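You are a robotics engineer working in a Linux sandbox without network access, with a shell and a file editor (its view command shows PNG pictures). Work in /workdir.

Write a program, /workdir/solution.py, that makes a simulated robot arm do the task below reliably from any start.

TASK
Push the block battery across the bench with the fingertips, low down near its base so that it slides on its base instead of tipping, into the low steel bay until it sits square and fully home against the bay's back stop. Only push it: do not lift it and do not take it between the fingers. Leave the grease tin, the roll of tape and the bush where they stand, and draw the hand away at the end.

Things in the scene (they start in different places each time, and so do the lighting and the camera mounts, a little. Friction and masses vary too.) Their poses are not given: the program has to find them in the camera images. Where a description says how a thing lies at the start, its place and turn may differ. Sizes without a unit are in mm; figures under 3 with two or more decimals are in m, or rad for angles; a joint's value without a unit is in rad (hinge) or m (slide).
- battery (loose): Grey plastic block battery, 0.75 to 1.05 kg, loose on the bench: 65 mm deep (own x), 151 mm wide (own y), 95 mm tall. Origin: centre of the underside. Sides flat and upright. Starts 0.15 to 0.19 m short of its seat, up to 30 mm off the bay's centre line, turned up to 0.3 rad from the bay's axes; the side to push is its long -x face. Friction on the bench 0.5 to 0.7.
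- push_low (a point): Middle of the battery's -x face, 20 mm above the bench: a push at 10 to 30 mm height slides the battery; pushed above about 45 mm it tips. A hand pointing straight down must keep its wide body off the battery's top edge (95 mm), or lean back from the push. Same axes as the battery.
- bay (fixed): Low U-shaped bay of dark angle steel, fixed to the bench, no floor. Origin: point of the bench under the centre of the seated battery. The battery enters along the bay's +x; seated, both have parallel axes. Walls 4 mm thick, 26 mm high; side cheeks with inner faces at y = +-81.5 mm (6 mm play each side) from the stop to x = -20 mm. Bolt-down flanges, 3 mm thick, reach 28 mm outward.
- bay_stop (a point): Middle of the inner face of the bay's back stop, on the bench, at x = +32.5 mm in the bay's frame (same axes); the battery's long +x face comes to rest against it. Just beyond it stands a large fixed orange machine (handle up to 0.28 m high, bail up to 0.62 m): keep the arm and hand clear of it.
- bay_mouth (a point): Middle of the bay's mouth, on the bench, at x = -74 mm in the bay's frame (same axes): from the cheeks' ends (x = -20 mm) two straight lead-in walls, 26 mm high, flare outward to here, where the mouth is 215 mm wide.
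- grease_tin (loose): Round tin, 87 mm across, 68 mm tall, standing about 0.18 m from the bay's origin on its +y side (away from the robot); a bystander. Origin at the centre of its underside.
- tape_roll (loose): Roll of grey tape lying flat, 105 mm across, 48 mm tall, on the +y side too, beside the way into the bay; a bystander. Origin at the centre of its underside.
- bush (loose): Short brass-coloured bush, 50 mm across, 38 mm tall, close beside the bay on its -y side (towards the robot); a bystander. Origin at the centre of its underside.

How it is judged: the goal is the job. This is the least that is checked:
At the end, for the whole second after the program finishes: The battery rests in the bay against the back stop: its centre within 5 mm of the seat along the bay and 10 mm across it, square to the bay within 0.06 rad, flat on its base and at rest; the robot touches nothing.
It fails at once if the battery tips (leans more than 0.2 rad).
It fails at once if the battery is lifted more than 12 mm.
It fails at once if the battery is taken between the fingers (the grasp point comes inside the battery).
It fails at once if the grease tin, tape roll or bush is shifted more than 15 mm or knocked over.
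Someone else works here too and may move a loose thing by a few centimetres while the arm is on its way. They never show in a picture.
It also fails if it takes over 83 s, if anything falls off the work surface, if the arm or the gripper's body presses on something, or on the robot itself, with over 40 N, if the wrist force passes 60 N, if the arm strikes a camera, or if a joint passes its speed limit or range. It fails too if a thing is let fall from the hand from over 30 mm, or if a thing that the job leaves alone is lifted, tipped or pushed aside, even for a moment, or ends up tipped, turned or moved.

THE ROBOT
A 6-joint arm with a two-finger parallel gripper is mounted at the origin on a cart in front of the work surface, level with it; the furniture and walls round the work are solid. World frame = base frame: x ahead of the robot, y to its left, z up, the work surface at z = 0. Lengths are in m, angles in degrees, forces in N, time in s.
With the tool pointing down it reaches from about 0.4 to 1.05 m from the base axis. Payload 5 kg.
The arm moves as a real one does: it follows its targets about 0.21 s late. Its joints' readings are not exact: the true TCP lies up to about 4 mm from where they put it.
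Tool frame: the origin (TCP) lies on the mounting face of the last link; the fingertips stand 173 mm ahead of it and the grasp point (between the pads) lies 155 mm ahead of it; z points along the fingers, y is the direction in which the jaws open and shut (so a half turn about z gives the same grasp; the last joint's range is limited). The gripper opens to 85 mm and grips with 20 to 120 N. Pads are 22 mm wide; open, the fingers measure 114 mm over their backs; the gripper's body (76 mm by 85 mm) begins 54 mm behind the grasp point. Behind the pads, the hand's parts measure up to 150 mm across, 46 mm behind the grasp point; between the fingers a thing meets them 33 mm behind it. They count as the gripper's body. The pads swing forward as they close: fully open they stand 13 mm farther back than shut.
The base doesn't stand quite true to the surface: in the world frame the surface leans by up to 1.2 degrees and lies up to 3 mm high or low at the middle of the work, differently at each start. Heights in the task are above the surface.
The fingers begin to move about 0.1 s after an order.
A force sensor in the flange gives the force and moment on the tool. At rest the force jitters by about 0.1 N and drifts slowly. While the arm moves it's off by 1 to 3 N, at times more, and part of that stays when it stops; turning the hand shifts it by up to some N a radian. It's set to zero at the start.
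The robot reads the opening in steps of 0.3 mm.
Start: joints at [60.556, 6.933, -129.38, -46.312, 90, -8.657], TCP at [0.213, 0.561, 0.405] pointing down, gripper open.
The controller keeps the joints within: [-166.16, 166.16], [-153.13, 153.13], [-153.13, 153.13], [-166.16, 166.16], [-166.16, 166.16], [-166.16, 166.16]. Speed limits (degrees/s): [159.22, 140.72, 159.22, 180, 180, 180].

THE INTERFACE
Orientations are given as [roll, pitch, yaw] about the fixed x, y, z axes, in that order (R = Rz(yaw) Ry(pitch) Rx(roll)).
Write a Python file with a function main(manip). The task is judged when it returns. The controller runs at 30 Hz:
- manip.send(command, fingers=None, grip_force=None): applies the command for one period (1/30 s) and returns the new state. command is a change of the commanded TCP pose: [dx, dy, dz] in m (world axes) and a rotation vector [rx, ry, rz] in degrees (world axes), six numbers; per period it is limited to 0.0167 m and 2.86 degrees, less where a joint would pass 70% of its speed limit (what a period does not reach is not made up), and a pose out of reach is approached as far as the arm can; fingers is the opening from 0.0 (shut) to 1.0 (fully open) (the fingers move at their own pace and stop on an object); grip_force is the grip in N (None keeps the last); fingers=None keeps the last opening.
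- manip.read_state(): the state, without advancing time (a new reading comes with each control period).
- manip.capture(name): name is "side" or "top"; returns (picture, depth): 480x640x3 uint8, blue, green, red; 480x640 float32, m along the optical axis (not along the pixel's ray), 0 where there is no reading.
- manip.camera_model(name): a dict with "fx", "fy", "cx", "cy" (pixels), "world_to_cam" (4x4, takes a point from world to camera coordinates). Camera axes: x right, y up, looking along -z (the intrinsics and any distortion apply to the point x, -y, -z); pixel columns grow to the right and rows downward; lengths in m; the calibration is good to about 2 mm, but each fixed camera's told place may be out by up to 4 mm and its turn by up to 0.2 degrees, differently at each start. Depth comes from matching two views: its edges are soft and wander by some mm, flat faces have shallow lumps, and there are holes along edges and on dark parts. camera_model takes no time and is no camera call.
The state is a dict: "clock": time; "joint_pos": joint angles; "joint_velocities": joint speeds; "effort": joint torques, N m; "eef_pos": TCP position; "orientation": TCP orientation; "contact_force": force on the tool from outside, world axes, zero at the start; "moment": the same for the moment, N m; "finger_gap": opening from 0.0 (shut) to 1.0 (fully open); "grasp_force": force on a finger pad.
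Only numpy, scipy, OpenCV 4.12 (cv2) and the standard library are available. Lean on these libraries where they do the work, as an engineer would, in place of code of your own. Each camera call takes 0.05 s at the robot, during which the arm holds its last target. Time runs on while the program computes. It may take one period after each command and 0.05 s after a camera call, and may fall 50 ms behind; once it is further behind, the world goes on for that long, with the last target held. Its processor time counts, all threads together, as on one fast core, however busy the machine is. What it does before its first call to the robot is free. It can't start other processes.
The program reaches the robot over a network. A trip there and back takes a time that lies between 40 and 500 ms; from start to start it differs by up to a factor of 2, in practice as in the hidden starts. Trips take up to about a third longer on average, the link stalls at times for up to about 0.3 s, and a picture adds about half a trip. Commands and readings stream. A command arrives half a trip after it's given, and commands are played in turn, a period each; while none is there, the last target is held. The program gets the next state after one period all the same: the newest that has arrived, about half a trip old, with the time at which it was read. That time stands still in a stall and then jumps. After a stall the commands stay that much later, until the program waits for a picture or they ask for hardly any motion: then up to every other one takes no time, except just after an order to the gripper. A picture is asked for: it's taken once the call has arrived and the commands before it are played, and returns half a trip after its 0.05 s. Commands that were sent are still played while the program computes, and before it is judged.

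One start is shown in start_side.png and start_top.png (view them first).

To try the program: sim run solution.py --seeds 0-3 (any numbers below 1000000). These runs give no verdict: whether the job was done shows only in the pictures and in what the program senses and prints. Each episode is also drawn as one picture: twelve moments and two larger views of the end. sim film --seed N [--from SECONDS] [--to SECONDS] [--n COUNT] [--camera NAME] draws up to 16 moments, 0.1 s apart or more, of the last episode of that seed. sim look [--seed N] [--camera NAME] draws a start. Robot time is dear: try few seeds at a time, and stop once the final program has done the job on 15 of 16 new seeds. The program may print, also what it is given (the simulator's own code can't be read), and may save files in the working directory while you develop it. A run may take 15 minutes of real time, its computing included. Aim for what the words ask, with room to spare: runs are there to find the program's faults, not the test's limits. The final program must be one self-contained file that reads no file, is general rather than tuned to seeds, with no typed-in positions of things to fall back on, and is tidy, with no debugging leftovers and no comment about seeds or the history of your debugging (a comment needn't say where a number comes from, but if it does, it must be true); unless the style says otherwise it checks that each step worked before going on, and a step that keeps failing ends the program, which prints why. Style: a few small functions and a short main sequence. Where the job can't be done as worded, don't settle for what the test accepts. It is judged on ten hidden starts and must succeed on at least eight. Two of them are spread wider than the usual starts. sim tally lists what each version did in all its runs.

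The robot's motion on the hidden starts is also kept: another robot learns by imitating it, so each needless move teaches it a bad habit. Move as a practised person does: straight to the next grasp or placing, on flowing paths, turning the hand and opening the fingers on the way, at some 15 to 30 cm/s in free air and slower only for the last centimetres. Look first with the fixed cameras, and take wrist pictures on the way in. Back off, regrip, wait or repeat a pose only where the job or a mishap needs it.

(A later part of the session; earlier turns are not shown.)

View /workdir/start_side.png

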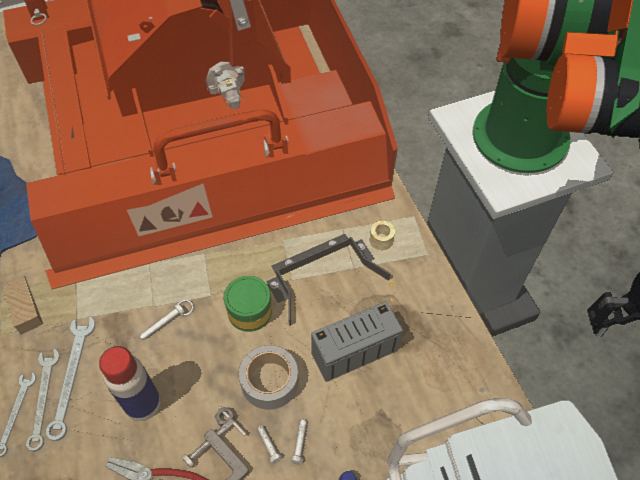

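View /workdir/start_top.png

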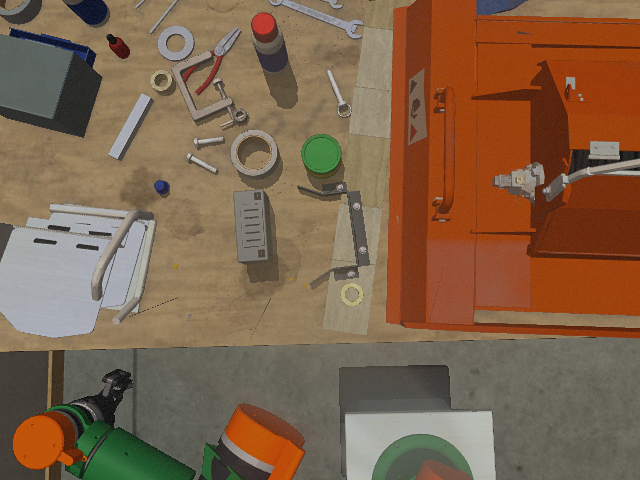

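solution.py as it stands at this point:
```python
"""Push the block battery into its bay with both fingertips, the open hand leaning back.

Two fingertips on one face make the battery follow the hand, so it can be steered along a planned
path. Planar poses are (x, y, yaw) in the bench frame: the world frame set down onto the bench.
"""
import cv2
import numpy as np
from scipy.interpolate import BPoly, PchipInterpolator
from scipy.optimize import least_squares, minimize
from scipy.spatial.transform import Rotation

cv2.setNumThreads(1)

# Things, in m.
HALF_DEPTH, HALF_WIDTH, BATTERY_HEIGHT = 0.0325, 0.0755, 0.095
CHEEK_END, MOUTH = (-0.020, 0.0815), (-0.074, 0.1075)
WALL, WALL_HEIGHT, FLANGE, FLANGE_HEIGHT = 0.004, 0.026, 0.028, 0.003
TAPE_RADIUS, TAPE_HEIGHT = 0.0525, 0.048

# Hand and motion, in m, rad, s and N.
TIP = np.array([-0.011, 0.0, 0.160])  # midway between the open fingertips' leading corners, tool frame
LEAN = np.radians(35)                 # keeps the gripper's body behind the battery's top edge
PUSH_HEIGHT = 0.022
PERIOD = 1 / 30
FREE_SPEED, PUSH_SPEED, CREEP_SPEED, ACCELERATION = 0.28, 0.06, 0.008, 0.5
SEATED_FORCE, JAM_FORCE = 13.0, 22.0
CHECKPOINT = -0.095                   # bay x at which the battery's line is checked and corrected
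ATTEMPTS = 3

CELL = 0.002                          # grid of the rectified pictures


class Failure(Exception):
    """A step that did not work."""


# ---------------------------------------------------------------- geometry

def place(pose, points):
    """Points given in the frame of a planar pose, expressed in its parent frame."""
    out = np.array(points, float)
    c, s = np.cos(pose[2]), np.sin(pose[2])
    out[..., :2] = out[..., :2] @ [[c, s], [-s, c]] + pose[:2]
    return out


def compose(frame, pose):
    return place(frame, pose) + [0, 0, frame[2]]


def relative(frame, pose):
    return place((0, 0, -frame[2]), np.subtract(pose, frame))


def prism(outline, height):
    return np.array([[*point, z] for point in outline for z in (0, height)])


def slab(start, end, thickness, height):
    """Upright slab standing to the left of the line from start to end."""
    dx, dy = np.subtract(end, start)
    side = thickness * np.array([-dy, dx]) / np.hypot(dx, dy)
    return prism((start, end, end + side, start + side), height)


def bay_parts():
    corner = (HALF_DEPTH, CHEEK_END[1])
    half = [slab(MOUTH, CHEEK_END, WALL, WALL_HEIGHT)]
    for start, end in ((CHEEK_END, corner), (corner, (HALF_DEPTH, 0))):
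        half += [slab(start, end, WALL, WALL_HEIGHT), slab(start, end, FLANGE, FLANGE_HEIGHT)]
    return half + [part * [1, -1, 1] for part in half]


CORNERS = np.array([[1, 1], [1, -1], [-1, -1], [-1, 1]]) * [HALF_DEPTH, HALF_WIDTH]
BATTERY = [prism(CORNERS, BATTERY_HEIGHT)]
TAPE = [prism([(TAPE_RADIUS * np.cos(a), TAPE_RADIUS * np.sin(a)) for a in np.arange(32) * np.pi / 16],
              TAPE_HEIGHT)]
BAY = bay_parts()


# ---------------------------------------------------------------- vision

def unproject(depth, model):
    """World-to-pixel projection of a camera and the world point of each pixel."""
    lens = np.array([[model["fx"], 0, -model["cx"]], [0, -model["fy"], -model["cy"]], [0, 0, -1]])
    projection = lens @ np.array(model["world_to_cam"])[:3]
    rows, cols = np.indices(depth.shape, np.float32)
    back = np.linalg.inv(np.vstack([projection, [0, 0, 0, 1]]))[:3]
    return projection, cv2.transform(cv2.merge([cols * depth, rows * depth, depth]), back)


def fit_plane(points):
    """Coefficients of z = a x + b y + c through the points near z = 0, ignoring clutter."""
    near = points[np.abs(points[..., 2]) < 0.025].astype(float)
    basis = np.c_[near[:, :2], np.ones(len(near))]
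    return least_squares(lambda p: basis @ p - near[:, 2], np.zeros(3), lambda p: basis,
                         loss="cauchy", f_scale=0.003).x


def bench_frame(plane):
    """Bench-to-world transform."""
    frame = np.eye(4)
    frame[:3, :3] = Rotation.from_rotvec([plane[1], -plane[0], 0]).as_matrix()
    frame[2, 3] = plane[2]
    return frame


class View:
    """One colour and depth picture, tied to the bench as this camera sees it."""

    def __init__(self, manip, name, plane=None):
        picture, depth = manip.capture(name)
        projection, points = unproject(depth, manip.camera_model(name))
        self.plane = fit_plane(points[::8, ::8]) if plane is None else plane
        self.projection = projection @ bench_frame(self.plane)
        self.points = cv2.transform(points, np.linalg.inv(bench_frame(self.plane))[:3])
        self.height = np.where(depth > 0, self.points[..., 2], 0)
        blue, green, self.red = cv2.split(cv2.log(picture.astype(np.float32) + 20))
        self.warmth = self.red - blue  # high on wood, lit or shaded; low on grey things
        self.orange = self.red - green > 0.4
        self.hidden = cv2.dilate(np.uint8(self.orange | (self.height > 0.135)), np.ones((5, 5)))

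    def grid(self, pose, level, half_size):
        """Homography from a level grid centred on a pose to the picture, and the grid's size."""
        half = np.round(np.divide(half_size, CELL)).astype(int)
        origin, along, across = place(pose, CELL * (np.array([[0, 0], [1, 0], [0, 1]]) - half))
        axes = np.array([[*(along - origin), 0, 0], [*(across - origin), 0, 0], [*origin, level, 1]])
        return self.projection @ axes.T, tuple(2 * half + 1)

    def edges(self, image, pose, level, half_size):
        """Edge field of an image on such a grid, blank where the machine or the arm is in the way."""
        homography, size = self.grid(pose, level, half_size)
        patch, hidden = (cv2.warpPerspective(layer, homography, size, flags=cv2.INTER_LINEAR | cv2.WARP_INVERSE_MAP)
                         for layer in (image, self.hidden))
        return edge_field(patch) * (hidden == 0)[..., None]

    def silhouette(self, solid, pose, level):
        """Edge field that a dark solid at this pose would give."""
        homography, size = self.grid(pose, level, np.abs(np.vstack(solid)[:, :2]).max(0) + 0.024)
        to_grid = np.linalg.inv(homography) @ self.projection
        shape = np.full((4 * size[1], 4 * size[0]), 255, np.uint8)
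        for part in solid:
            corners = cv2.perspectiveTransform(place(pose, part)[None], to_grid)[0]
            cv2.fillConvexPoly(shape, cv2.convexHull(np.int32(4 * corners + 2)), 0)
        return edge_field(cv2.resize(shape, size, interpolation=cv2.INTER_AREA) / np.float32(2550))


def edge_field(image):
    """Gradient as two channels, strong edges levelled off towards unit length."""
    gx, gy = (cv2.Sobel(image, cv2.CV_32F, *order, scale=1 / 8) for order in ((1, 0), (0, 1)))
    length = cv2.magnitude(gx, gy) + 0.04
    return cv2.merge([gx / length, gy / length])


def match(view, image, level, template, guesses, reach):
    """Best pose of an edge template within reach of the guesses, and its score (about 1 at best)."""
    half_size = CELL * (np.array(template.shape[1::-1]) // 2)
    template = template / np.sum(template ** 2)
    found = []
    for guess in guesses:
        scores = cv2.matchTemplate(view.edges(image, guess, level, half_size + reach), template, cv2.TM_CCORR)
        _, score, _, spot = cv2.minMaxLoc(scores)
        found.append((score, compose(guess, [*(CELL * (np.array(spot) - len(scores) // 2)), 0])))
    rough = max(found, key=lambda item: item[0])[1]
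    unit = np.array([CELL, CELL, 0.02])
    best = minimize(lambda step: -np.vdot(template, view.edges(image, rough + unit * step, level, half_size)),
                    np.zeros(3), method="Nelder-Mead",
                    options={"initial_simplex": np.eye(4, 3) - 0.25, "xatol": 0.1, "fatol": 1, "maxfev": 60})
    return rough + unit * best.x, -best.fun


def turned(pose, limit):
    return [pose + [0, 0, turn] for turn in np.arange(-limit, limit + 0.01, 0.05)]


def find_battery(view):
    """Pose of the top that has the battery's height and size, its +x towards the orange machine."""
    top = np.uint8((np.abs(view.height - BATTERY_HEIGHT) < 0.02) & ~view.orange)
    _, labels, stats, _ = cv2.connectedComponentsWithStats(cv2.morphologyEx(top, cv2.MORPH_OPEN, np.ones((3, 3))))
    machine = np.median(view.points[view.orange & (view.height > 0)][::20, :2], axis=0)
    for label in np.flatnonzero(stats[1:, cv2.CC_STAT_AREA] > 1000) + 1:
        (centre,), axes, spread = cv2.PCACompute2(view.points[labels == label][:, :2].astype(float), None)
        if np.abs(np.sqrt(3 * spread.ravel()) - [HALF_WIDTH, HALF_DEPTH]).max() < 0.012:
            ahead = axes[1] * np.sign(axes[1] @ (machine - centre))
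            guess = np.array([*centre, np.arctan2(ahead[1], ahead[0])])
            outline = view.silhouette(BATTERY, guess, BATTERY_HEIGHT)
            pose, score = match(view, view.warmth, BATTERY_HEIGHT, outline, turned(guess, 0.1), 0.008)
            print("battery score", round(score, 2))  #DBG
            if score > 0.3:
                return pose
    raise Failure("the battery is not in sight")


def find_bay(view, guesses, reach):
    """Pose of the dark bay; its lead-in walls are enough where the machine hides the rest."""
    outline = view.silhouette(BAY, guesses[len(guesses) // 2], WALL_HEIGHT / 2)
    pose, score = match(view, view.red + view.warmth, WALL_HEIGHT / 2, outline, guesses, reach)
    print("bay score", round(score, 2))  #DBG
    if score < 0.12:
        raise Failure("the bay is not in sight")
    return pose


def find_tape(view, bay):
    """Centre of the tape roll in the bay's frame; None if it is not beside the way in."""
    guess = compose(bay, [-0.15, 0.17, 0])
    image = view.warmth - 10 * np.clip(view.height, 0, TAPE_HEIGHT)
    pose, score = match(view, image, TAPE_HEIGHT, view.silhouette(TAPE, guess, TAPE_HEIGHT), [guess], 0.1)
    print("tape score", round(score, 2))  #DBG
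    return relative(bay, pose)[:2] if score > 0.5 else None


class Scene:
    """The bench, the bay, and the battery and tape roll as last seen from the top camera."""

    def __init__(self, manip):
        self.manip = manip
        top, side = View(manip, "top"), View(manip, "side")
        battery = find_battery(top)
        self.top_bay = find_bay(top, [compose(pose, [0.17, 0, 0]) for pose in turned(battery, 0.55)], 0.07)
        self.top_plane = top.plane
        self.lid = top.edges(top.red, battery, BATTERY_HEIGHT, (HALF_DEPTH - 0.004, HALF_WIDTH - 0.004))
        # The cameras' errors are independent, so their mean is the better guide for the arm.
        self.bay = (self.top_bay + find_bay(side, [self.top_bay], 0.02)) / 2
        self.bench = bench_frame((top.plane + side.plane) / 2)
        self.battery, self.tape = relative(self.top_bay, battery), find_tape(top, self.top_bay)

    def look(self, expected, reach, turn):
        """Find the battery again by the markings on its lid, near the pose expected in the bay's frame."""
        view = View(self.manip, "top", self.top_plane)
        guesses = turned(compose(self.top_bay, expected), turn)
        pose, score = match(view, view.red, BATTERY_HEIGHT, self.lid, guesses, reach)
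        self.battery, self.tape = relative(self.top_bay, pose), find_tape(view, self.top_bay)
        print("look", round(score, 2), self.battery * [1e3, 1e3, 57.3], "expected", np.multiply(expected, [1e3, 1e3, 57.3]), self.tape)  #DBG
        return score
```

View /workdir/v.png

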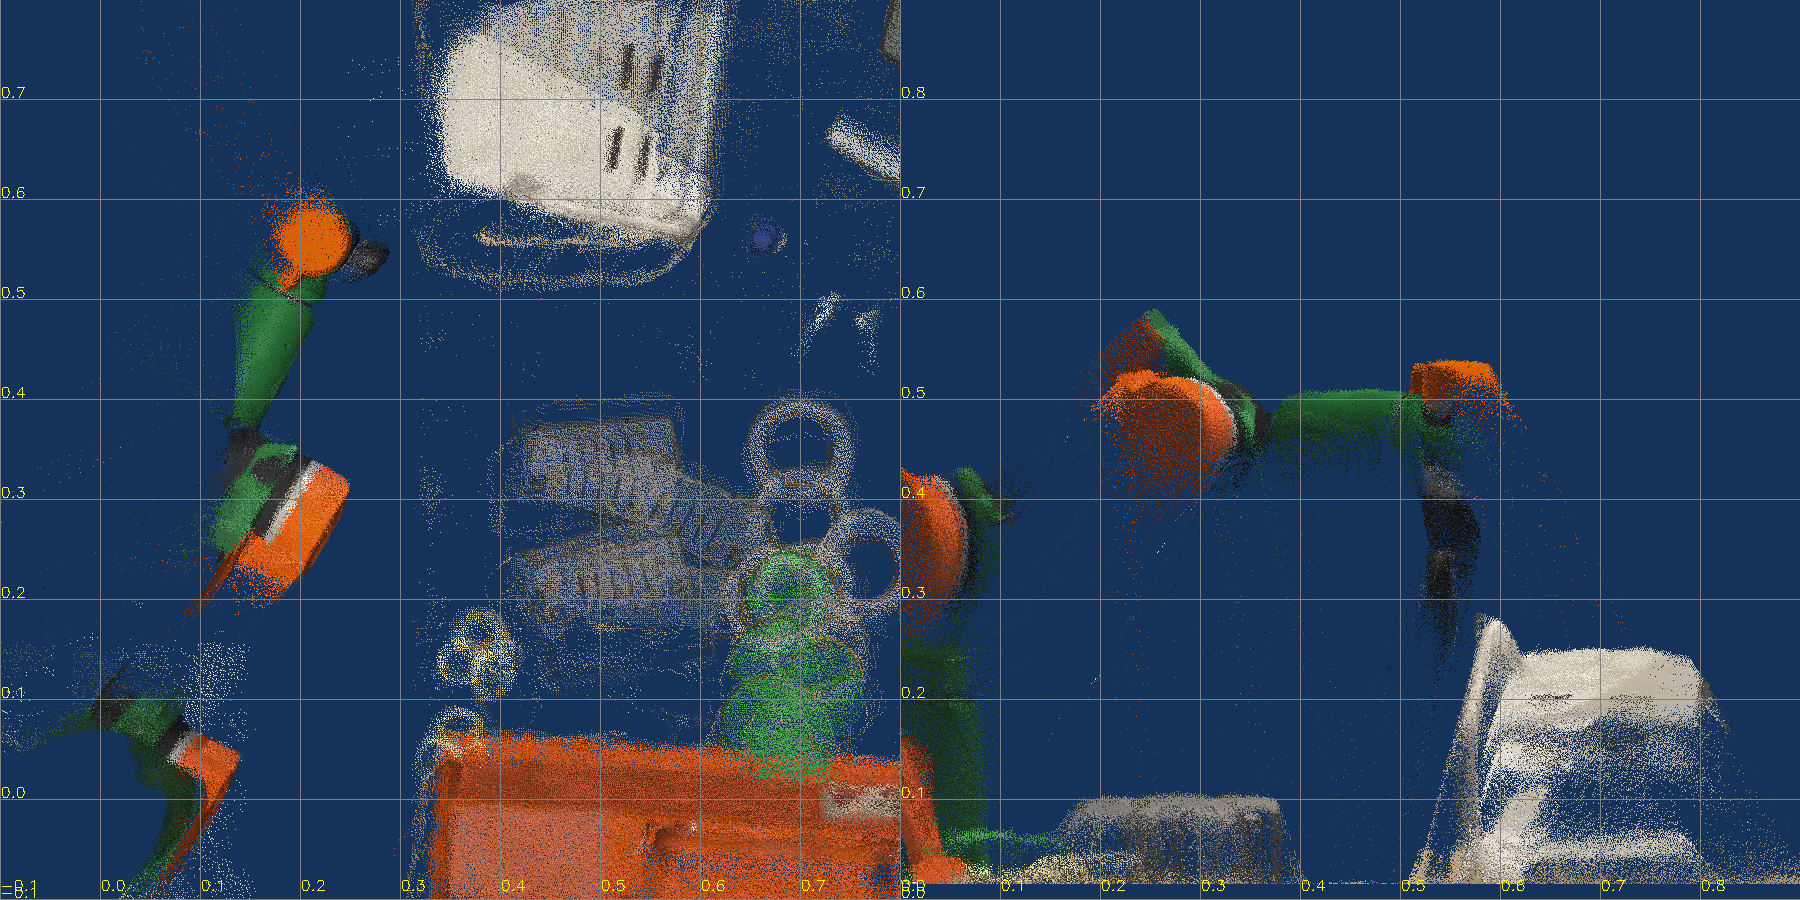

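```bash
cd /workdir; python3 - <<'E'
s=open('solution.py').read()
s=s.replace("LEAN = np.radians(35) ","LEAN = np.radians(29) ")
s=s.replace("FREE_SPEED, PUSH_SPEED, CREEP_SPEED, ACCELERATION = 0.28, 0.06, 0.008, 0.5","FREE_SPEED, PUSH_SPEED, CREEP_SPEED, ACCELERATION = 0.28, 0.055, 0.006, 0.5")
s=s.replace("SEATED_FORCE, JAM_FORCE = 13.0, 22.0","SEATED_FORCE, JAM_FORCE = 12.0, 22.0")
s+='''

# ---------------------------------------------------------------- planning, in the bay's frame

def plan_push(start, tape, offset=None):
    """Battery poses from the start to square between the cheeks, and the hand's offset along its face.

    The battery follows the fingers if it is not asked to slide too far sideways and the line of
    force stays between the fingertips; the plan keeps both demands low and the corners clear.
    """
    steps = 8
    xs = np.linspace(start[0], max(-0.035, start[0] + 0.015), steps + 1)

    def unpack(v):
        poses = np.c_[xs, np.vstack([start[1:], v[:-1].reshape(-1, 2), [0, 0]])]
        return poses, v[-1] if offset is None else offset

    def demands(v):
        poses, hand_y = unpack(v)
        move, spots = np.diff(poses, axis=0), poses[:, 0] + 1j * poses[:, 1]
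        own = np.diff(spots) * np.exp(-1j * (poses[1:, 2] - move[:, 2] / 2))
        slip = np.angle(own)
        force_line = -(0.07 ** 2 * move[:, 2] + 0.042 * own.imag) / np.abs(own) - hand_y
        corners = spots[1:, None] + np.exp(1j * poses[1:, 2:]) * (CORNERS @ [1, 1j])
        room = np.interp(corners.real, [MOUTH[0] - 0.04, MOUTH[0] - 0.01, MOUTH[0], CHEEK_END[0]],
                         [0.2, MOUTH[1] + 0.005, MOUTH[1], CHEEK_END[1]])
        gaps = [(room - np.abs(corners.imag) - 0.006).ravel()]
        if tape is not None:
            own = (complex(*tape) - spots[1:]) * np.exp(-1j * poses[1:, 2])
            outside = np.maximum(np.abs([own.real, own.imag]).T - CORNERS[0], 0)
            gaps.append(np.hypot(*outside.T) - TAPE_RADIUS - 0.012)
        effort = np.r_[slip / 0.5, force_line / 0.04]
        return np.r_[effort, effort ** 3, np.minimum(np.concatenate(gaps), 0) / 0.002,
                     (np.diff(move[:, 1:], axis=0) / [0.006, 0.06]).ravel(), (v[-1] / 0.012) ** 3, v[-1] / 0.012]

    straight = np.linspace(start[1:], [0, 0], steps + 1)[1:-1]
    return unpack(least_squares(demands, np.r_[straight.ravel(), 0], method="lm", x_scale="jac", ftol=1e-3).x)


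def behind(battery, gap=0.0, offset=0.0, rise=0.0, lean=LEAN):
    """Hand pose (x, y, yaw, z, lean, roll) with the fingertips a gap short of the battery's face."""
    return np.r_[compose(battery, [-HALF_DEPTH - gap, offset, 0]), PUSH_HEIGHT + rise, lean, 0]


def curve(*controls):
    """Waypoints along a Bezier curve."""
    return list(BPoly(np.array(controls)[:, None], [0, 1])(np.linspace(0, 1, 12))[1:])


# ---------------------------------------------------------------- motion

class Arm:
    """Streams fingertip paths given in the bay's frame."""

    DOWN = Rotation.from_euler("y", np.pi)

    def __init__(self, manip, scene):
        self.manip, self.state = manip, manip.read_state()
        self.frame = Rotation.from_matrix(scene.bench[:3, :3]) * Rotation.from_euler("z", scene.bay[2])
        self.origin = (scene.bench @ [*scene.bay[:2], 0, 1])[:3]
        self.position = np.array(self.state["eef_pos"])
        self.rotation = Rotation.from_euler("xyz", self.state["orientation"], degrees=True)
        x, y, z = self.frame.inv().apply(self.position + self.rotation.apply(TIP) - self.origin)
        yaw, pitch, roll = (self.frame.inv() * self.rotation * self.DOWN).as_euler("ZYX")
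        self.hand = np.array([x, y, yaw, z, -pitch, roll])
        self.zero = np.zeros(3)

    def step(self, hand):
        x, y, yaw, z, lean, roll = self.hand = hand
        rotation = self.frame * Rotation.from_euler("ZYX", [yaw, -lean, roll]) * self.DOWN
        position = self.origin + self.frame.apply([x, y, z]) - rotation.apply(TIP)
        turn = (rotation * self.rotation.inv()).as_rotvec(degrees=True)
        self.state = self.manip.send(np.r_[position - self.position, turn])
        self.position, self.rotation = position, rotation
        LOG.append(np.r_[self.state["clock"], hand, self.frame.inv().apply(self.state["eef_pos"] + Rotation.from_euler("xyz", self.state["orientation"], degrees=True).apply(TIP) - self.origin), self.frame.inv().apply(self.state["contact_force"] - self.zero), self.state["joint_pos"], self.state["finger_gap"]])  #DBG

    def force(self):
        return np.linalg.norm(self.state["contact_force"] - self.zero)

    def follow(self, waypoints, speeds, force_limit):
        """Flow through the waypoints at up to the speeds given; False if a force cut the move short."""
        points = np.array([self.hand, *waypoints])
        knots = np.r_[0, np.cumsum(np.linalg.norm(np.diff(points, axis=0) * [1, 1, 0.1, 1, 0.1, 0.1], axis=1) + 1e-6)]
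        along = np.linspace(0, knots[-1], 300)
        limit = np.r_[0, np.interp(along[1:-1], knots[1:], np.broadcast_to(speeds, len(waypoints))), 0]
        speed = np.sqrt(np.min(limit ** 2 + 2 * ACCELERATION * np.abs(along[:, None] - along), axis=1))
        times = np.r_[0, np.cumsum(2 * np.diff(along) / (speed[1:] + speed[:-1]))]
        ticks = np.arange(PERIOD, times[-1] + PERIOD, PERIOD)
        for hand in PchipInterpolator(knots, points)(np.interp(ticks, times, along)):
            self.step(hand)
            if self.force() > force_limit:
                return False
        return True

    def settle(self):
        """Let the arm catch up with its target before a picture."""
        for _ in range(6):
            self.step(self.hand)


# ---------------------------------------------------------------- the job

def approach(arm, battery):
    """Arc down to a spot behind the battery, with room for it to have been moved meanwhile."""
    goal = behind(battery, gap=0.05, rise=0.04, lean=0.7 * LEAN)
    above = goal.copy()
    above[3] = 0.8 * arm.hand[3]
    if not arm.follow(curve(arm.hand, above, goal), FREE_SPEED, JAM_FORCE):
        raise Failure("the hand met something on its way to the battery")


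def push_to_mouth(arm, scene):
    """Meet the battery's face and steer it to the checkpoint; returns where it should now stand."""
    poses, offset = plan_push(scene.battery, scene.tape)
    lead_in = curve(arm.hand, behind(poses[0], 0.035, offset), behind(poses[0], 0.012, offset))
    poses = poses[:max(3, np.searchsorted(poses[:, 0], CHECKPOINT))]
    speeds = np.r_[np.linspace(0.15, PUSH_SPEED, len(lead_in)), np.full(len(poses), PUSH_SPEED)]
    arm.zero = np.array(arm.state["contact_force"])
    clear = arm.follow(lead_in + [behind(pose, 0, offset) for pose in poses], speeds, JAM_FORCE)
    arm.settle()
    return poses[-1], clear


def push_home(arm, scene):
    """Steer the battery on from where it was last seen, and creep until the stop is felt."""
    x, offset, yaw = relative(scene.battery, arm.hand[:3])
    gap = -HALF_DEPTH - x
    print("gap, offset, yaw", gap, offset, yaw)  #DBG
    if abs(gap) > 0.016 or abs(offset) > 0.028 or abs(yaw) > 0.15:
        print("The battery is not at the fingertips.")
        return False
    poses, _ = plan_push(scene.battery, scene.tape, offset)
    path = [behind(pose, gap, offset) for pose in [*poses[1:], (-0.015, 0, 0), (-0.005, 0, 0), (-0.004, 0, 0), (0.010, 0, 0)]]
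    speeds = np.r_[np.full(len(path) - 3, PUSH_SPEED), CREEP_SPEED, CREEP_SPEED, CREEP_SPEED]
    return not arm.follow(path, speeds, SEATED_FORCE)


def withdraw(arm):
    """Draw the fingertips straight back off the face, then up."""
    back, up = arm.hand.copy(), arm.hand + [0, 0, 0, 0.08, -0.3 * LEAN, 0]
    back[:3], up[:3] = compose(arm.hand[:3], [-0.04, 0, 0]), compose(arm.hand[:3], [-0.07, 0, 0])
    arm.follow(curve(arm.hand, back, up), FREE_SPEED, np.inf)


def is_seated(battery):
    return bool(np.all(np.abs(battery) < [0.004, 0.008, 0.045]))


def main(manip):
    try:
        scene = Scene(manip)
        print("start", scene.battery * [1e3, 1e3, 57.3], scene.bay, manip.read_state()["clock"])  #DBG
        arm = Arm(manip, scene)
        approach(arm, scene.battery)
        scene.look(scene.battery, 0.06, 0.3)
        expected, clear = push_to_mouth(arm, scene)
        scene.look(expected, 0.04, 0.15)
        print(push_home(arm, scene))
        withdraw(arm)
        scene.look(np.zeros(3), 0.04, 0.1)
        print(is_seated(scene.battery))
    except Failure as failure:
        print("Stopped:", failure)
    import pickle; pickle.dump((np.array(LOG), CAPS), open("logs/%d.pkl" % (scene.bay[1] * 1e4), "wb"))  #DBG


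LOG, CAPS = [], []  #DBG
np.set_printoptions(precision=3, suppress=True)  #DBG
'''
s=s.replace("        projection, points = unp","        CAPS.append((picture, depth, manip.camera_model(name)))  #DBG\n        projection, points = unp")
open('solution.py','w').write(s)
E
mkdir -p logs; cat > tpl.py <<'E'
from solution import *
import time
np.set_printoptions(precision=1,suppress=True,linewidth=200)
for st in ([-.15,.03,.3],[-.15,.03,-.3],[-.185,.026,-.3],[-.17,0,0],[-.15,-.055,-.2],[-.1,.01,.05]):
    t=time.time();p,o=plan_push(np.array(st),np.array([-.14,.186]));print(st,round(time.time()-t,3),o*1e3);print((p*[1e3,1e3,57.3]).T)
    d=np.diff(p,axis=0);print(' slip',np.degrees(np.arctan2(d[:,1],d[:,0])-p[1:,2]+d[:,2]/2))
E
OMP_NUM_THREADS=1 python3 tpl.py; sim run solution.py --seeds 1
```

```text
[-0.15, 0.03, 0.3] 0.029 9.662848248051205
[[-150.  -135.6 -121.2 -106.9  -92.5  -78.1  -63.8  -49.4  -35. ]
 [  30.    29.1   26.8   23.    17.9   12.     5.9    1.6    0. ]
 [  17.2   12.2    7.6    3.6    0.4   -1.5   -2.1   -1.5    0. ]]
 slip [-18.5 -18.8 -20.3 -21.5 -22.1 -21.2 -14.8  -5.6]
[-0.15, 0.03, -0.3] 0.017 -3.5850375631364755
[[-150.  -135.6 -121.2 -106.9  -92.5  -78.1  -63.8  -49.4  -35. ]
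 [  30.    24.8   19.8   15.2   11.1    7.4    4.3    1.8    0. ]
 [ -17.2  -15.6  -13.9  -12.   -10.    -7.7   -5.3   -2.8    0. ]]
 slip [-3.6 -4.3 -4.8 -5.2 -5.5 -5.7 -5.8 -5.6]
[-0.185, 0.026, -0.3] 0.013 -3.6242072168740433
[[-185.  -166.2 -147.5 -128.8 -110.   -91.2  -72.5  -53.7  -35. ]
 [  26.    20.9   16.2   12.     8.4    5.4    3.1    1.3    0. ]
 [ -17.2  -15.   -12.9  -10.7   -8.6   -6.5   -4.4   -2.2    0. ]]
 slip [ 0.9 -0.2 -0.8 -1.1 -1.4 -1.7 -2.1 -3. ]
[-0.17, 0, 0] 0.005 0.0
[[-170.  -153.1 -136.2 -119.4 -102.5  -85.6  -68.8  -51.9  -35. ]
 [   0.     0.     0.     0.     0.     0.     0.     0.     0. ]
 [   0.     0.     0.     0.     0.     0.     0.     0.     0. ]]
 slip [0. 0. 0. 0. 0. 0. 0. 0.]
[-0.15, -0.055, -0.2] 0.021 -9.721136609848527
[[-150.  -135.6 -121.2 -106.9  -92.5  -78.1  -63.8  -49.4  -35. ]
 [ -55.   -47.3  -38.5  -29.7  -21.5  -13.6   -6.4   -1.5    0. ]
 [ -11.5   -7.6   -6.4   -7.3   -4.6   -1.7    0.1    0.7    0. ]]
 slip [37.9 38.3 38.4 35.7 31.8 27.3 18.7  5.4]
[-0.1, 0.01, 0.05] 0.016 4.209760760379701
[[-100.   -91.9  -83.8  -75.6  -67.5  -59.4  -51.3  -43.1  -35. ]
 [  10.     9.     7.7    6.2    4.6    2.8    1.1    0.4    0. ]
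 [   2.9    1.7    0.6   -0.2   -0.8   -1.    -1.    -0.6    0. ]]
 slip [ -9.6  -9.8 -10.5 -11.1 -11.5 -10.8  -4.2  -2.4]
seed 1: ran (13.4 s, 0.77 s of it while the program computed)
  peaks (forces smoothed over 0.04 s; joint_speed as a share of its limit): {'wrist_N': 31.75, 'joint_speed': 0.22}
  printed:
    battery score 1.47
    bay score 1.67
    bay score 1.64
    tape score 1.61
    start [-176.738   -4.523   -3.312] [ 0.527  0.171 -1.419] 1.1083
    tape score 1.64
    look 0.97 [-176.652   -4.564   -3.27 ] expected [-176.738   -4.523   -3.312] [-0.151  0.196]
    tape score 1.65
    look 0.8 [-112.008   -3.079   -0.113] expected [-105.826   -2.638   -0.472] [-0.151  0.196]
    gap, offset, yaw -0.006171163974662976 -0.001012747083123481 -0.006276645415593718
    True
    tape score 1.64
    look 0.77 [ 0.016  0.402 -0.087] expected [0. 0. 0.] [-0.151  0.197]
    True
seed 1 drawn, picture: /workdir/pics/film_13_1.png
1 run
```

View /workdir/pics/film_13_1.png

```bash
cd /workdir; cat > lg.py <<'E'
import pickle,sys,numpy as np,glob,os
f=sys.argv[1] if len(sys.argv)>1 else max(glob.glob('logs/*'),key=os.path.getmtime)
L,C=pickle.load(open(f,'rb'))
for i,r in enumerate(L):
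    if i%3==0 or r[10]<-8: print(i,'%.2f cmd %.1f %.1f %.1f yaw %.1f | %.1f %.1f %.1f | F %.1f %.1f %.1f'%(r[0],r[1]*1e3,r[2]*1e3,r[4]*1e3,r[3]*57.3,*(r[7:10]*1e3),*r[10:13]),r[13:19].round(0),round(r[19],3))
E
python3 lg.py
```

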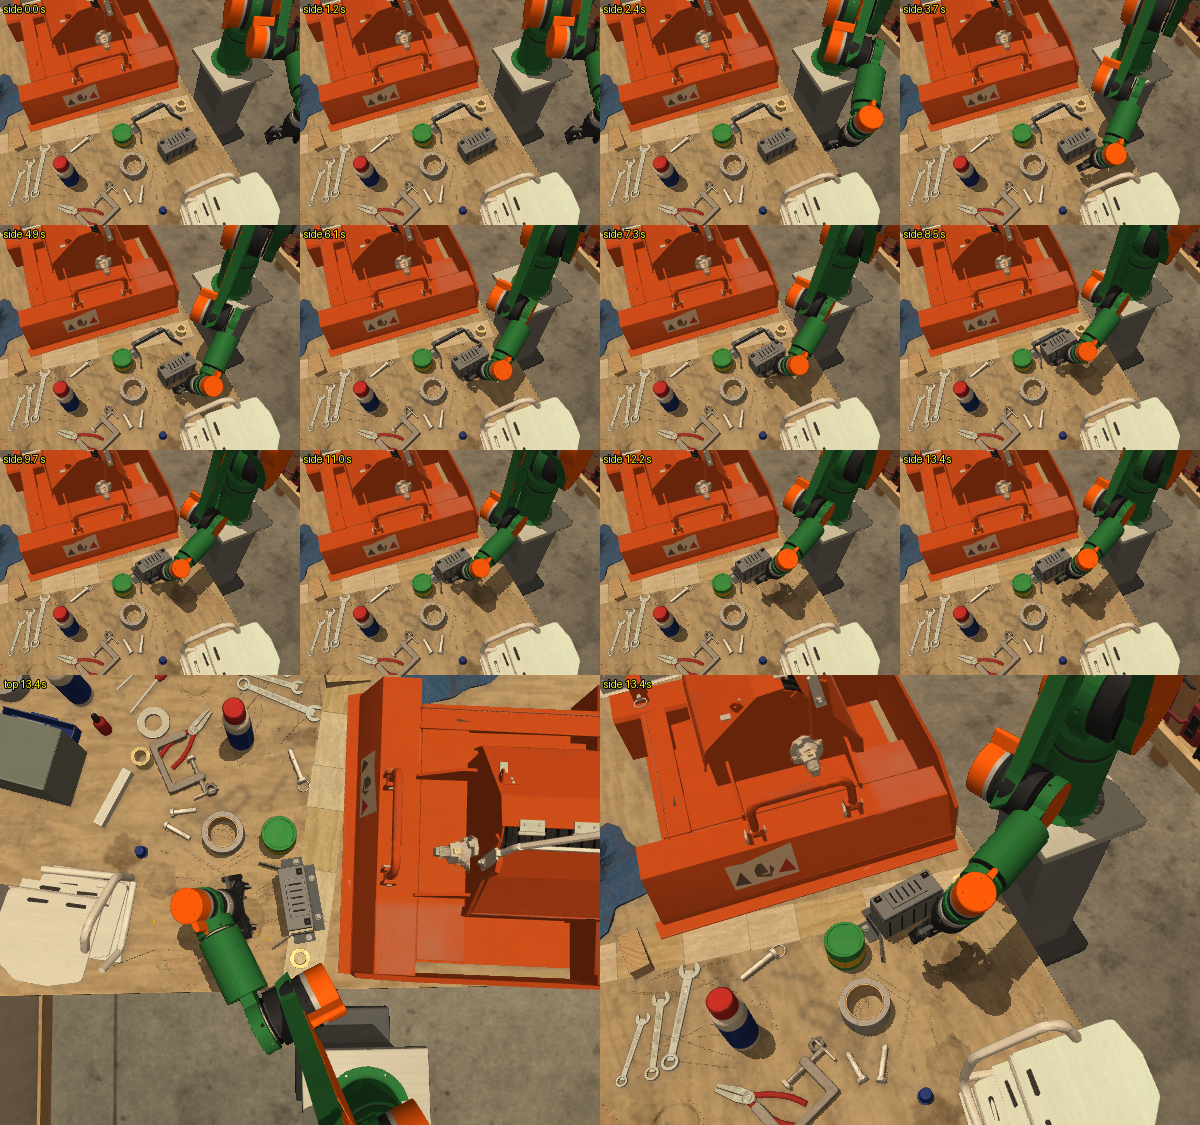

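```text
0 1.12 cmd -423.3 -260.1 235.2 yaw -29.4 | -423.6 -260.6 235.2 | F -0.3 0.1 -0.1 [  61.    7. -129.  -46.   90.   -9.] 1.002
3 1.23 cmd -421.3 -256.9 234.6 yaw -29.1 | -423.6 -260.6 235.2 | F -0.2 -0.2 -0.1 [  61.    7. -129.  -46.   90.   -9.] 1.002
6 1.34 cmd -416.5 -249.4 233.2 yaw -28.4 | -423.6 -260.6 235.2 | F -0.2 -0.1 0.1 [  61.    7. -129.  -46.   90.   -9.] 1.002
9 1.43 cmd -409.2 -237.8 230.9 yaw -27.2 | -423.6 -260.6 235.2 | F -0.2 -0.0 0.0 [  61.    7. -129.  -46.   90.   -9.] 1.002
12 1.51 cmd -399.3 -222.1 227.6 yaw -25.6 | -423.6 -260.6 235.2 | F -0.3 -0.2 0.1 [  61.    7. -129.  -46.   90.   -9.] 1.002
15 1.63 cmd -386.9 -202.4 223.0 yaw -23.6 | -422.0 -258.9 234.6 | F -1.0 -0.5 -0.1 [  60.    7. -129.  -46.   90.   -9.] 1.002
18 1.73 cmd -372.6 -179.8 217.1 yaw -21.4 | -419.1 -254.1 234.2 | F -0.5 -0.6 -0.0 [  60.    7. -129.  -46.   90.  -10.] 1.002
21 1.83 cmd -358.4 -157.2 210.3 yaw -19.1 | -413.9 -244.6 233.3 | F -0.7 -0.6 1.0 [  59.    7. -129.  -45.   90.  -12.] 1.002
24 1.94 cmd -344.3 -134.8 202.6 yaw -16.9 | -405.4 -231.0 230.6 | F -1.6 1.0 0.2 [  57.    7. -128.  -43.   90.  -15.] 1.002
27 2.01 cmd -330.3 -112.7 193.8 yaw -14.6 | -398.8 -220.4 228.3 | F -0.7 0.1 -0.4 [  56.    8. -127.  -42.   89.  -17.] 1.002
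30 2.09 cmd -316.7 -91.0 183.6 yaw -12.5 | -389.4 -205.2 225.0 | F -0.9 0.7 -0.1 [  55.    8. -127.  -41.   89.  -20.] 1.002
33 2.24 cmd -303.4 -70.0 171.7 yaw -10.4 | -369.8 -173.4 217.1 | F -1.7 1.8 -0.0 [  52.   10. -125.  -39.   87.  -26.] 1.002
36 2.33 cmd -290.8 -49.9 157.5 yaw -8.3 | -358.3 -154.7 211.6 | F -1.1 1.0 0.7 [  50.   11. -124.  -38.   86.  -29.] 1.002
39 2.44 cmd -279.1 -31.5 140.4 yaw -6.5 | -342.0 -128.8 202.4 | F -1.1 0.4 0.5 [  48.   13. -122.  -37.   85.  -34.] 1.002
42 2.54 cmd -269.5 -16.3 120.4 yaw -5.0 | -328.2 -106.8 193.3 | F -2.1 1.0 0.8 [  47.   15. -121.  -36.   83.  -37.] 1.002
45 2.63 cmd -263.5 -6.7 101.1 yaw -4.0 | -315.6 -87.2 183.5 | F -1.7 1.1 1.1 [  45.   17. -120.  -36.   82.  -41.] 1.002
48 2.73 cmd -260.5 -1.9 84.5 yaw -3.5 | -303.5 -68.1 172.2 | F -0.5 1.0 1.1 [  44.   19. -119.  -37.   80.  -44.] 1.002
51 2.83 cmd -259.4 -0.3 72.2 yaw -3.4 | -290.2 -46.6 156.7 | F -2.0 1.4 1.1 [  42.   22. -117.  -38.   78.  -47.] 1.002
54 2.94 cmd -259.1 0.2 64.6 yaw -3.3 | -278.3 -27.7 137.6 | F -1.9 1.0 1.3 [  41.   25. -116.  -40.   77.  -50.] 1.002
57 3.03 cmd -259.1 0.2 62.0 yaw -3.3 | -270.4 -16.0 119.6 | F -1.8 2.4 0.1 [  40.   28. -116.  -42.   76.  -52.] 1.002
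60 3.76 cmd -258.7 0.2 61.0 yaw -3.3 | -259.7 1.3 64.8 | F -0.9 0.1 -0.5 [  39.   36. -114.  -48.   74.  -54.] 1.002
63 3.86 cmd -256.7 -0.2 55.9 yaw -3.3 | -259.6 1.2 64.4 | F -1.1 0.1 -0.1 [  39.   36. -114.  -48.   74.  -54.] 1.002
66 3.97 cmd -252.3 -0.8 46.7 yaw -3.3 | -259.4 0.9 63.3 | F -0.8 0.2 0.2 [  39.   36. -114.  -48.   74.  -54.] 1.002
69 4.08 cmd -245.9 -1.6 36.4 yaw -3.3 | -259.2 0.6 62.5 | F -1.3 0.0 -0.1 [  39.   36. -114.  -48.   74.  -54.] 1.002
72 4.16 cmd -238.8 -2.4 28.9 yaw -3.3 | -259.0 0.7 62.1 | F -0.9 0.1 0.6 [  39.   36. -114.  -48.   74.  -54.] 1.002
75 4.27 cmd -231.5 -3.0 24.2 yaw -3.3 | -257.9 0.7 59.7 | F -0.8 0.3 1.0 [  39.   37. -114.  -48.   73.  -54.] 1.002
78 4.37 cmd -224.8 -3.5 22.3 yaw -3.3 | -255.4 0.5 54.3 | F -0.6 0.5 1.9 [  40.   37. -114.  -48.   72.  -54.] 1.002
81 4.46 cmd -219.0 -3.8 22.0 yaw -3.3 | -251.3 -0.3 46.0 | F -1.2 0.2 1.3 [  40.   38. -113.  -47.   71.  -53.] 1.002
84 4.56 cmd -213.6 -4.2 22.0 yaw -3.3 | -245.3 -1.7 35.5 | F -1.1 0.8 0.7 [  40.   39. -113.  -47.   69.  -53.] 1.002
87 4.66 cmd -208.1 -4.4 22.0 yaw -3.3 | -239.0 -3.1 27.4 | F -1.2 0.4 -0.4 [  40.   40. -113.  -46.   68.  -53.] 1.002
90 4.77 cmd -202.6 -4.5 22.0 yaw -3.1 | -231.9 -3.2 23.7 | F -1.6 0.3 0.3 [  39.   41. -113.  -46.   67.  -53.] 1.002
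93 4.87 cmd -197.1 -4.6 22.0 yaw -2.7 | -225.3 -3.3 22.8 | F -1.4 0.5 0.4 [  39.   41. -114.  -47.   67.  -53.] 1.002
96 4.96 cmd -191.6 -4.7 22.0 yaw -2.4 | -219.5 -3.8 22.5 | F -0.8 -0.3 -0.0 [  39.   40. -114.  -47.   67.  -53.] 1.002
99 5.06 cmd -186.2 -4.7 22.0 yaw -2.1 | -213.8 -3.9 22.8 | F -1.7 -0.4 0.3 [  38.   40. -115.  -48.   67.  -54.] 1.002
102 5.17 cmd -180.7 -4.7 22.0 yaw -1.9 | -207.5 -3.8 23.0 | F -1.3 -0.0 0.4 [  38.   40. -116.  -49.   66.  -54.] 1.002
105 5.28 cmd -175.2 -4.7 22.0 yaw -1.6 | -202.3 -4.0 22.8 | F -4.9 0.3 2.2 [  37.   40. -116.  -50.   66.  -55.] 1.002
108 5.33 cmd -169.7 -4.7 22.0 yaw -1.4 | -199.5 -4.0 22.7 | F -5.0 -0.3 3.9 [  37.   40. -117.  -50.   66.  -55.] 1.002
111 5.46 cmd -164.2 -4.7 22.0 yaw -1.2 | -192.1 -4.4 22.4 | F -4.3 0.2 3.3 [  37.   40. -118.  -51.   66.  -56.] 1.002
114 5.58 cmd -158.7 -4.6 22.0 yaw -1.0 | -185.6 -4.5 22.2 | F -4.1 0.3 3.4 [  36.   40. -118.  -52.   66.  -57.] 1.002
117 5.66 cmd -153.2 -4.5 22.0 yaw -0.8 | -181.0 -4.5 22.2 | F -4.5 0.2 2.9 [  36.   40. -119.  -53.   65.  -58.] 1.002
120 5.76 cmd -147.7 -4.3 22.0 yaw -0.7 | -175.5 -4.5 22.2 | F -4.3 0.1 2.6 [  36.   40. -119.  -54.   65.  -58.] 1.002
123 5.87 cmd -142.2 -4.2 22.0 yaw -0.6 | -169.5 -4.5 22.2 | F -4.3 0.2 2.5 [  35.   40. -120.  -55.   65.  -59.] 1.002
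126 5.96 cmd -138.6 -4.0 22.0 yaw -0.5 | -164.5 -4.5 22.2 | F -4.3 -0.6 2.2 [  35.   40. -121.  -55.   65.  -60.] 1.002
129 6.07 cmd -138.3 -4.0 22.0 yaw -0.5 | -158.6 -4.4 22.2 | F -4.1 0.7 2.9 [  34.   40. -121.  -56.   65.  -60.] 1.002
132 6.17 cmd -138.3 -4.0 22.0 yaw -0.5 | -152.6 -4.3 22.2 | F -4.2 -0.3 2.3 [  34.   40. -122.  -57.   65.  -61.] 1.002
135 6.79 cmd -137.2 -4.0 22.0 yaw -0.4 | -139.0 -3.8 22.5 | F -3.2 0.4 -0.9 [  33.   40. -123.  -59.   64.  -63.] 1.002
138 6.88 cmd -132.2 -3.9 22.0 yaw -0.0 | -138.9 -3.8 22.5 | F -3.7 0.4 -0.8 [  33.   40. -123.  -59.   64.  -63.] 1.002
141 6.97 cmd -126.8 -3.8 22.0 yaw 0.1 | -138.8 -3.8 22.5 | F -3.7 0.2 -0.6 [  33.   40. -123.  -59.   64.  -63.] 1.002
144 7.09 cmd -121.3 -3.6 22.0 yaw 0.2 | -138.7 -3.8 22.5 | F -3.6 0.4 -0.6 [  33.   40. -123.  -59.   64.  -63.] 1.002
147 7.18 cmd -115.8 -3.4 22.0 yaw 0.3 | -138.3 -3.6 22.6 | F -3.8 -0.6 -1.8 [  33.   40. -123.  -59.   64.  -63.] 1.002
150 7.24 cmd -110.3 -3.2 22.0 yaw 0.4 | -137.3 -3.4 22.8 | F -3.7 -0.3 -2.0 [  33.   40. -123.  -59.   64.  -63.] 1.002
153 7.38 cmd -104.8 -3.0 22.0 yaw 0.4 | -131.2 -3.5 22.6 | F -4.2 -0.2 3.1 [  32.   40. -124.  -60.   64.  -64.] 1.002
156 7.49 cmd -99.3 -2.8 22.0 yaw 0.4 | -125.3 -3.6 22.2 | F -4.7 0.1 3.7 [  32.   40. -124.  -61.   64.  -64.] 1.002
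159 7.58 cmd -93.8 -2.5 22.0 yaw 0.4 | -120.3 -3.5 22.2 | F -4.4 -0.1 3.0 [  31.   40. -125.  -62.   64.  -65.] 1.002
162 7.68 cmd -88.3 -2.2 22.0 yaw 0.4 | -114.9 -3.2 22.2 | F -3.6 0.2 2.4 [  31.   40. -125.  -63.   64.  -66.] 1.002
165 7.78 cmd -82.8 -1.9 22.0 yaw 0.4 | -109.9 -3.0 22.2 | F -4.1 0.2 2.5 [  30.   40. -125.  -63.   64.  -66.] 1.002
168 7.85 cmd -77.3 -1.6 22.0 yaw 0.3 | -105.9 -2.9 22.2 | F -4.8 -0.2 2.1 [  30.   40. -126.  -64.   63.  -66.] 1.002
171 7.97 cmd -71.8 -1.4 22.0 yaw 0.2 | -99.1 -2.6 22.2 | F -4.2 0.7 2.4 [  29.   40. -126.  -65.   63.  -67.] 1.002
174 8.06 cmd -66.3 -1.1 22.0 yaw 0.1 | -94.5 -2.4 22.2 | F -5.3 -0.4 1.9 [  29.   40. -126.  -65.   63.  -68.] 1.002
177 8.19 cmd -60.8 -1.0 22.0 yaw 0.0 | -87.2 -2.0 22.2 | F -4.8 0.2 1.2 [  28.   40. -127.  -66.   63.  -68.] 1.002
180 8.28 cmd -55.3 -1.0 22.0 yaw 0.0 | -82.2 -1.7 22.2 | F -4.1 -0.4 1.9 [  28.   40. -127.  -67.   63.  -69.] 1.002
183 8.38 cmd -49.8 -1.0 22.0 yaw 0.0 | -77.2 -1.5 22.2 | F -4.0 -0.1 2.0 [  27.   41. -127.  -67.   63.  -69.] 1.002
186 8.47 cmd -44.3 -1.0 22.0 yaw 0.0 | -71.7 -1.2 22.2 | F -4.0 0.4 1.1 [  27.   41. -128.  -68.   63.  -70.] 1.002
189 8.57 cmd -39.1 -1.0 22.0 yaw 0.0 | -66.4 -1.0 22.2 | F -3.7 0.3 0.2 [  26.   41. -128.  -68.   63.  -70.] 1.002
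192 8.69 cmd -35.6 -1.0 22.0 yaw 0.0 | -60.2 -0.9 22.2 | F -3.6 -0.0 -1.1 [  26.   41. -128.  -69.   63.  -71.] 1.002
195 8.77 cmd -33.5 -1.0 22.0 yaw 0.0 | -56.1 -0.9 22.2 | F -3.9 0.8 -0.5 [  26.   41. -129.  -70.   63.  -71.] 1.002
198 8.87 cmd -32.2 -1.0 22.0 yaw 0.0 | -50.6 -0.9 22.2 | F -3.7 -0.3 0.4 [  25.   41. -129.  -70.   63.  -72.] 1.002
201 8.99 cmd -31.4 -1.0 22.0 yaw 0.0 | -43.8 -0.9 22.1 | F -3.8 0.4 0.1 [  24.   41. -129.  -71.   62.  -72.] 1.002
204 9.08 cmd -30.8 -1.0 22.0 yaw 0.0 | -39.5 -1.0 22.1 | F -3.1 0.7 1.3 [  24.   41. -130.  -72.   62.  -73.] 1.002
207 9.18 cmd -30.2 -1.0 22.0 yaw 0.0 | -36.2 -1.0 22.1 | F -3.9 0.6 1.7 [  24.   41. -130.  -72.   62.  -73.] 1.002
210 9.28 cmd -29.6 -1.0 22.0 yaw 0.0 | -34.1 -0.9 22.1 | F -4.3 0.2 0.3 [  23.   41. -130.  -72.   62.  -73.] 1.002
213 9.38 cmd -29.0 -1.0 22.0 yaw 0.0 | -32.8 -0.9 22.2 | F -3.6 -0.3 -0.6 [  23.   41. -130.  -73.   62.  -73.] 1.002
216 9.47 cmd -28.4 -1.0 22.0 yaw 0.0 | -32.1 -0.9 22.2 | F -3.4 0.4 -1.1 [  23.   41. -130.  -73.   62.  -73.] 1.002
219 9.57 cmd -27.8 -1.0 22.0 yaw 0.0 | -31.3 -0.9 22.2 | F -3.3 0.4 -1.1 [  23.   41. -130.  -73.   62.  -74.] 1.002
222 9.64 cmd -27.2 -1.0 22.0 yaw 0.0 | -30.8 -0.9 22.2 | F -3.4 0.3 -1.2 [  23.   41. -130.  -73.   62.  -74.] 1.002
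225 9.78 cmd -26.6 -1.0 22.0 yaw 0.0 | -29.9 -0.9 22.2 | F -3.3 -0.1 -1.1 [  23.   41. -130.  -73.   62.  -74.] 1.002
228 9.88 cmd -26.0 -1.0 22.0 yaw 0.0 | -29.2 -0.9 22.2 | F -3.4 -0.2 -1.5 [  23.   42. -130.  -73.   62.  -74.] 1.002
231 9.98 cmd -25.4 -1.0 22.0 yaw 0.0 | -28.6 -0.9 22.2 | F -3.5 -0.2 -1.8 [  23.   42. -130.  -73.   62.  -74.] 1.002
234 10.09 cmd -24.8 -1.0 22.0 yaw 0.0 | -27.9 -0.9 22.2 | F -3.3 0.4 -1.5 [  23.   42. -130.  -73.   62.  -74.] 1.002
237 10.16 cmd -24.2 -1.0 22.0 yaw 0.0 | -27.5 -0.9 22.2 | F -2.9 0.3 -1.2 [  23.   42. -130.  -73.   62.  -74.] 1.002
240 10.28 cmd -23.6 -1.0 22.0 yaw 0.0 | -26.9 -0.8 22.2 | F -6.2 1.5 -2.4 [  23.   42. -130.  -73.   62.  -74.] 1.002
241 10.31 cmd -23.4 -1.0 22.0 yaw 0.0 | -26.7 -0.8 22.3 | F -8.3 1.9 -2.5 [  23.   42. -130.  -73.   62.  -74.] 1.002
242 10.34 cmd -23.2 -1.0 22.0 yaw 0.0 | -26.6 -0.8 22.3 | F -10.5 2.1 -2.7 [  23.   42. -130.  -73.   62.  -74.] 1.002
243 10.36 cmd -23.0 -1.0 22.0 yaw 0.0 | -26.6 -0.8 22.3 | F -12.1 1.7 -3.0 [  23.   42. -130.  -73.   62.  -74.] 1.002
244 10.39 cmd -23.3 -1.0 22.0 yaw 0.0 | -26.5 -0.7 22.3 | F -14.8 1.3 -3.3 [  23.   42. -130.  -73.   62.  -74.] 1.002
245 10.45 cmd -24.1 -1.0 22.0 yaw 0.0 | -26.4 -0.7 22.3 | F -17.2 1.6 -2.4 [  23.   42. -130.  -73.   62.  -74.] 1.002
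246 10.48 cmd -25.5 -1.0 22.1 yaw 0.0 | -26.4 -0.7 22.3 | F -18.9 1.6 -2.2 [  23.   42. -130.  -74.   62.  -74.] 1.002
247 10.52 cmd -27.4 -1.0 22.3 yaw 0.0 | -26.4 -0.7 22.3 | F -20.4 1.6 -2.0 [  23.   42. -130.  -74.   62.  -74.] 1.002
248 10.55 cmd -29.9 -1.0 22.6 yaw 0.0 | -26.3 -0.7 22.3 | F -22.3 1.5 -2.1 [  23.   42. -130.  -74.   62.  -74.] 1.002
249 10.58 cmd -32.9 -1.0 23.2 yaw 0.0 | -26.3 -0.7 22.3 | F -24.0 1.4 -2.0 [  23.   42. -130.  -74.   62.  -74.] 1.002
250 10.60 cmd -36.3 -1.0 24.3 yaw 0.0 | -26.3 -0.7 22.3 | F -24.9 1.5 -2.0 [  23.   42. -130.  -74.   62.  -74.] 1.002
251 10.63 cmd -40.2 -1.0 25.9 yaw 0.0 | -26.2 -0.7 22.3 | F -26.7 1.2 -1.8 [  23.   42. -130.  -74.   62.  -74.] 1.002
252 10.69 cmd -44.3 -1.0 28.1 yaw 0.0 | -26.2 -0.7 22.2 | F -29.7 0.8 -1.4 [  23.   42. -130.  -74.   62.  -74.] 1.002
253 10.72 cmd -48.7 -1.0 31.0 yaw 0.0 | -26.2 -0.7 22.2 | F -31.0 0.6 -1.2 [  23.   42. -130.  -74.   62.  -74.] 1.002
254 10.75 cmd -53.2 -1.0 34.6 yaw 0.0 | -26.1 -0.7 22.2 | F -32.8 0.8 -0.8 [  23.   42. -130.  -74.   62.  -74.] 1.002
255 10.78 cmd -57.8 -1.0 39.0 yaw 0.0 | -26.1 -0.7 22.2 | F -33.4 0.7 -0.7 [  23.   42. -130.  -74.   62.  -74.] 1.002
256 10.80 cmd -62.3 -1.0 44.2 yaw 0.0 | -26.1 -0.7 22.2 | F -33.5 1.0 -0.3 [  23.   42. -130.  -74.   62.  -74.] 1.002
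257 10.83 cmd -66.8 -1.0 50.1 yaw 0.0 | -26.1 -0.7 22.2 | F -33.2 1.3 -0.6 [  23.   42. -130.  -74.   62.  -74.] 1.002
258 10.88 cmd -71.1 -1.0 56.4 yaw 0.0 | -26.2 -0.8 22.2 | F -28.8 5.1 1.4 [  23.   42. -130.  -74.   62.  -74.] 1.002
259 10.90 cmd -74.9 -1.0 62.6 yaw 0.0 | -26.3 -0.9 22.1 | F -24.5 8.6 4.3 [  23.   42. -130.  -74.   62.  -74.] 1.002
260 10.93 cmd -78.1 -1.0 68.4 yaw 0.0 | -26.5 -1.2 21.9 | F -15.2 7.1 7.2 [  23.   42. -130.  -74.   62.  -74.] 1.002
261 10.98 cmd -80.9 -1.0 73.8 yaw 0.0 | -27.2 -2.0 21.5 | F -0.9 0.6 0.7 [  23.   42. -130.  -73.   62.  -74.] 1.002
264 11.07 cmd -87.1 -1.0 87.4 yaw 0.0 | -32.3 -3.8 21.4 | F -0.8 -0.4 0.4 [  23.   41. -130.  -72.   62.  -73.] 1.002
267 11.18 cmd -90.9 -1.0 96.6 yaw 0.0 | -43.7 -3.7 26.3 | F -1.1 -0.1 -0.2 [  24.   40. -130.  -70.   63.  -73.] 1.002
270 11.29 cmd -92.7 -1.0 101.3 yaw 0.0 | -59.2 -2.7 40.3 | F -1.7 0.2 -0.5 [  25.   37. -130.  -68.   65.  -72.] 1.002
```

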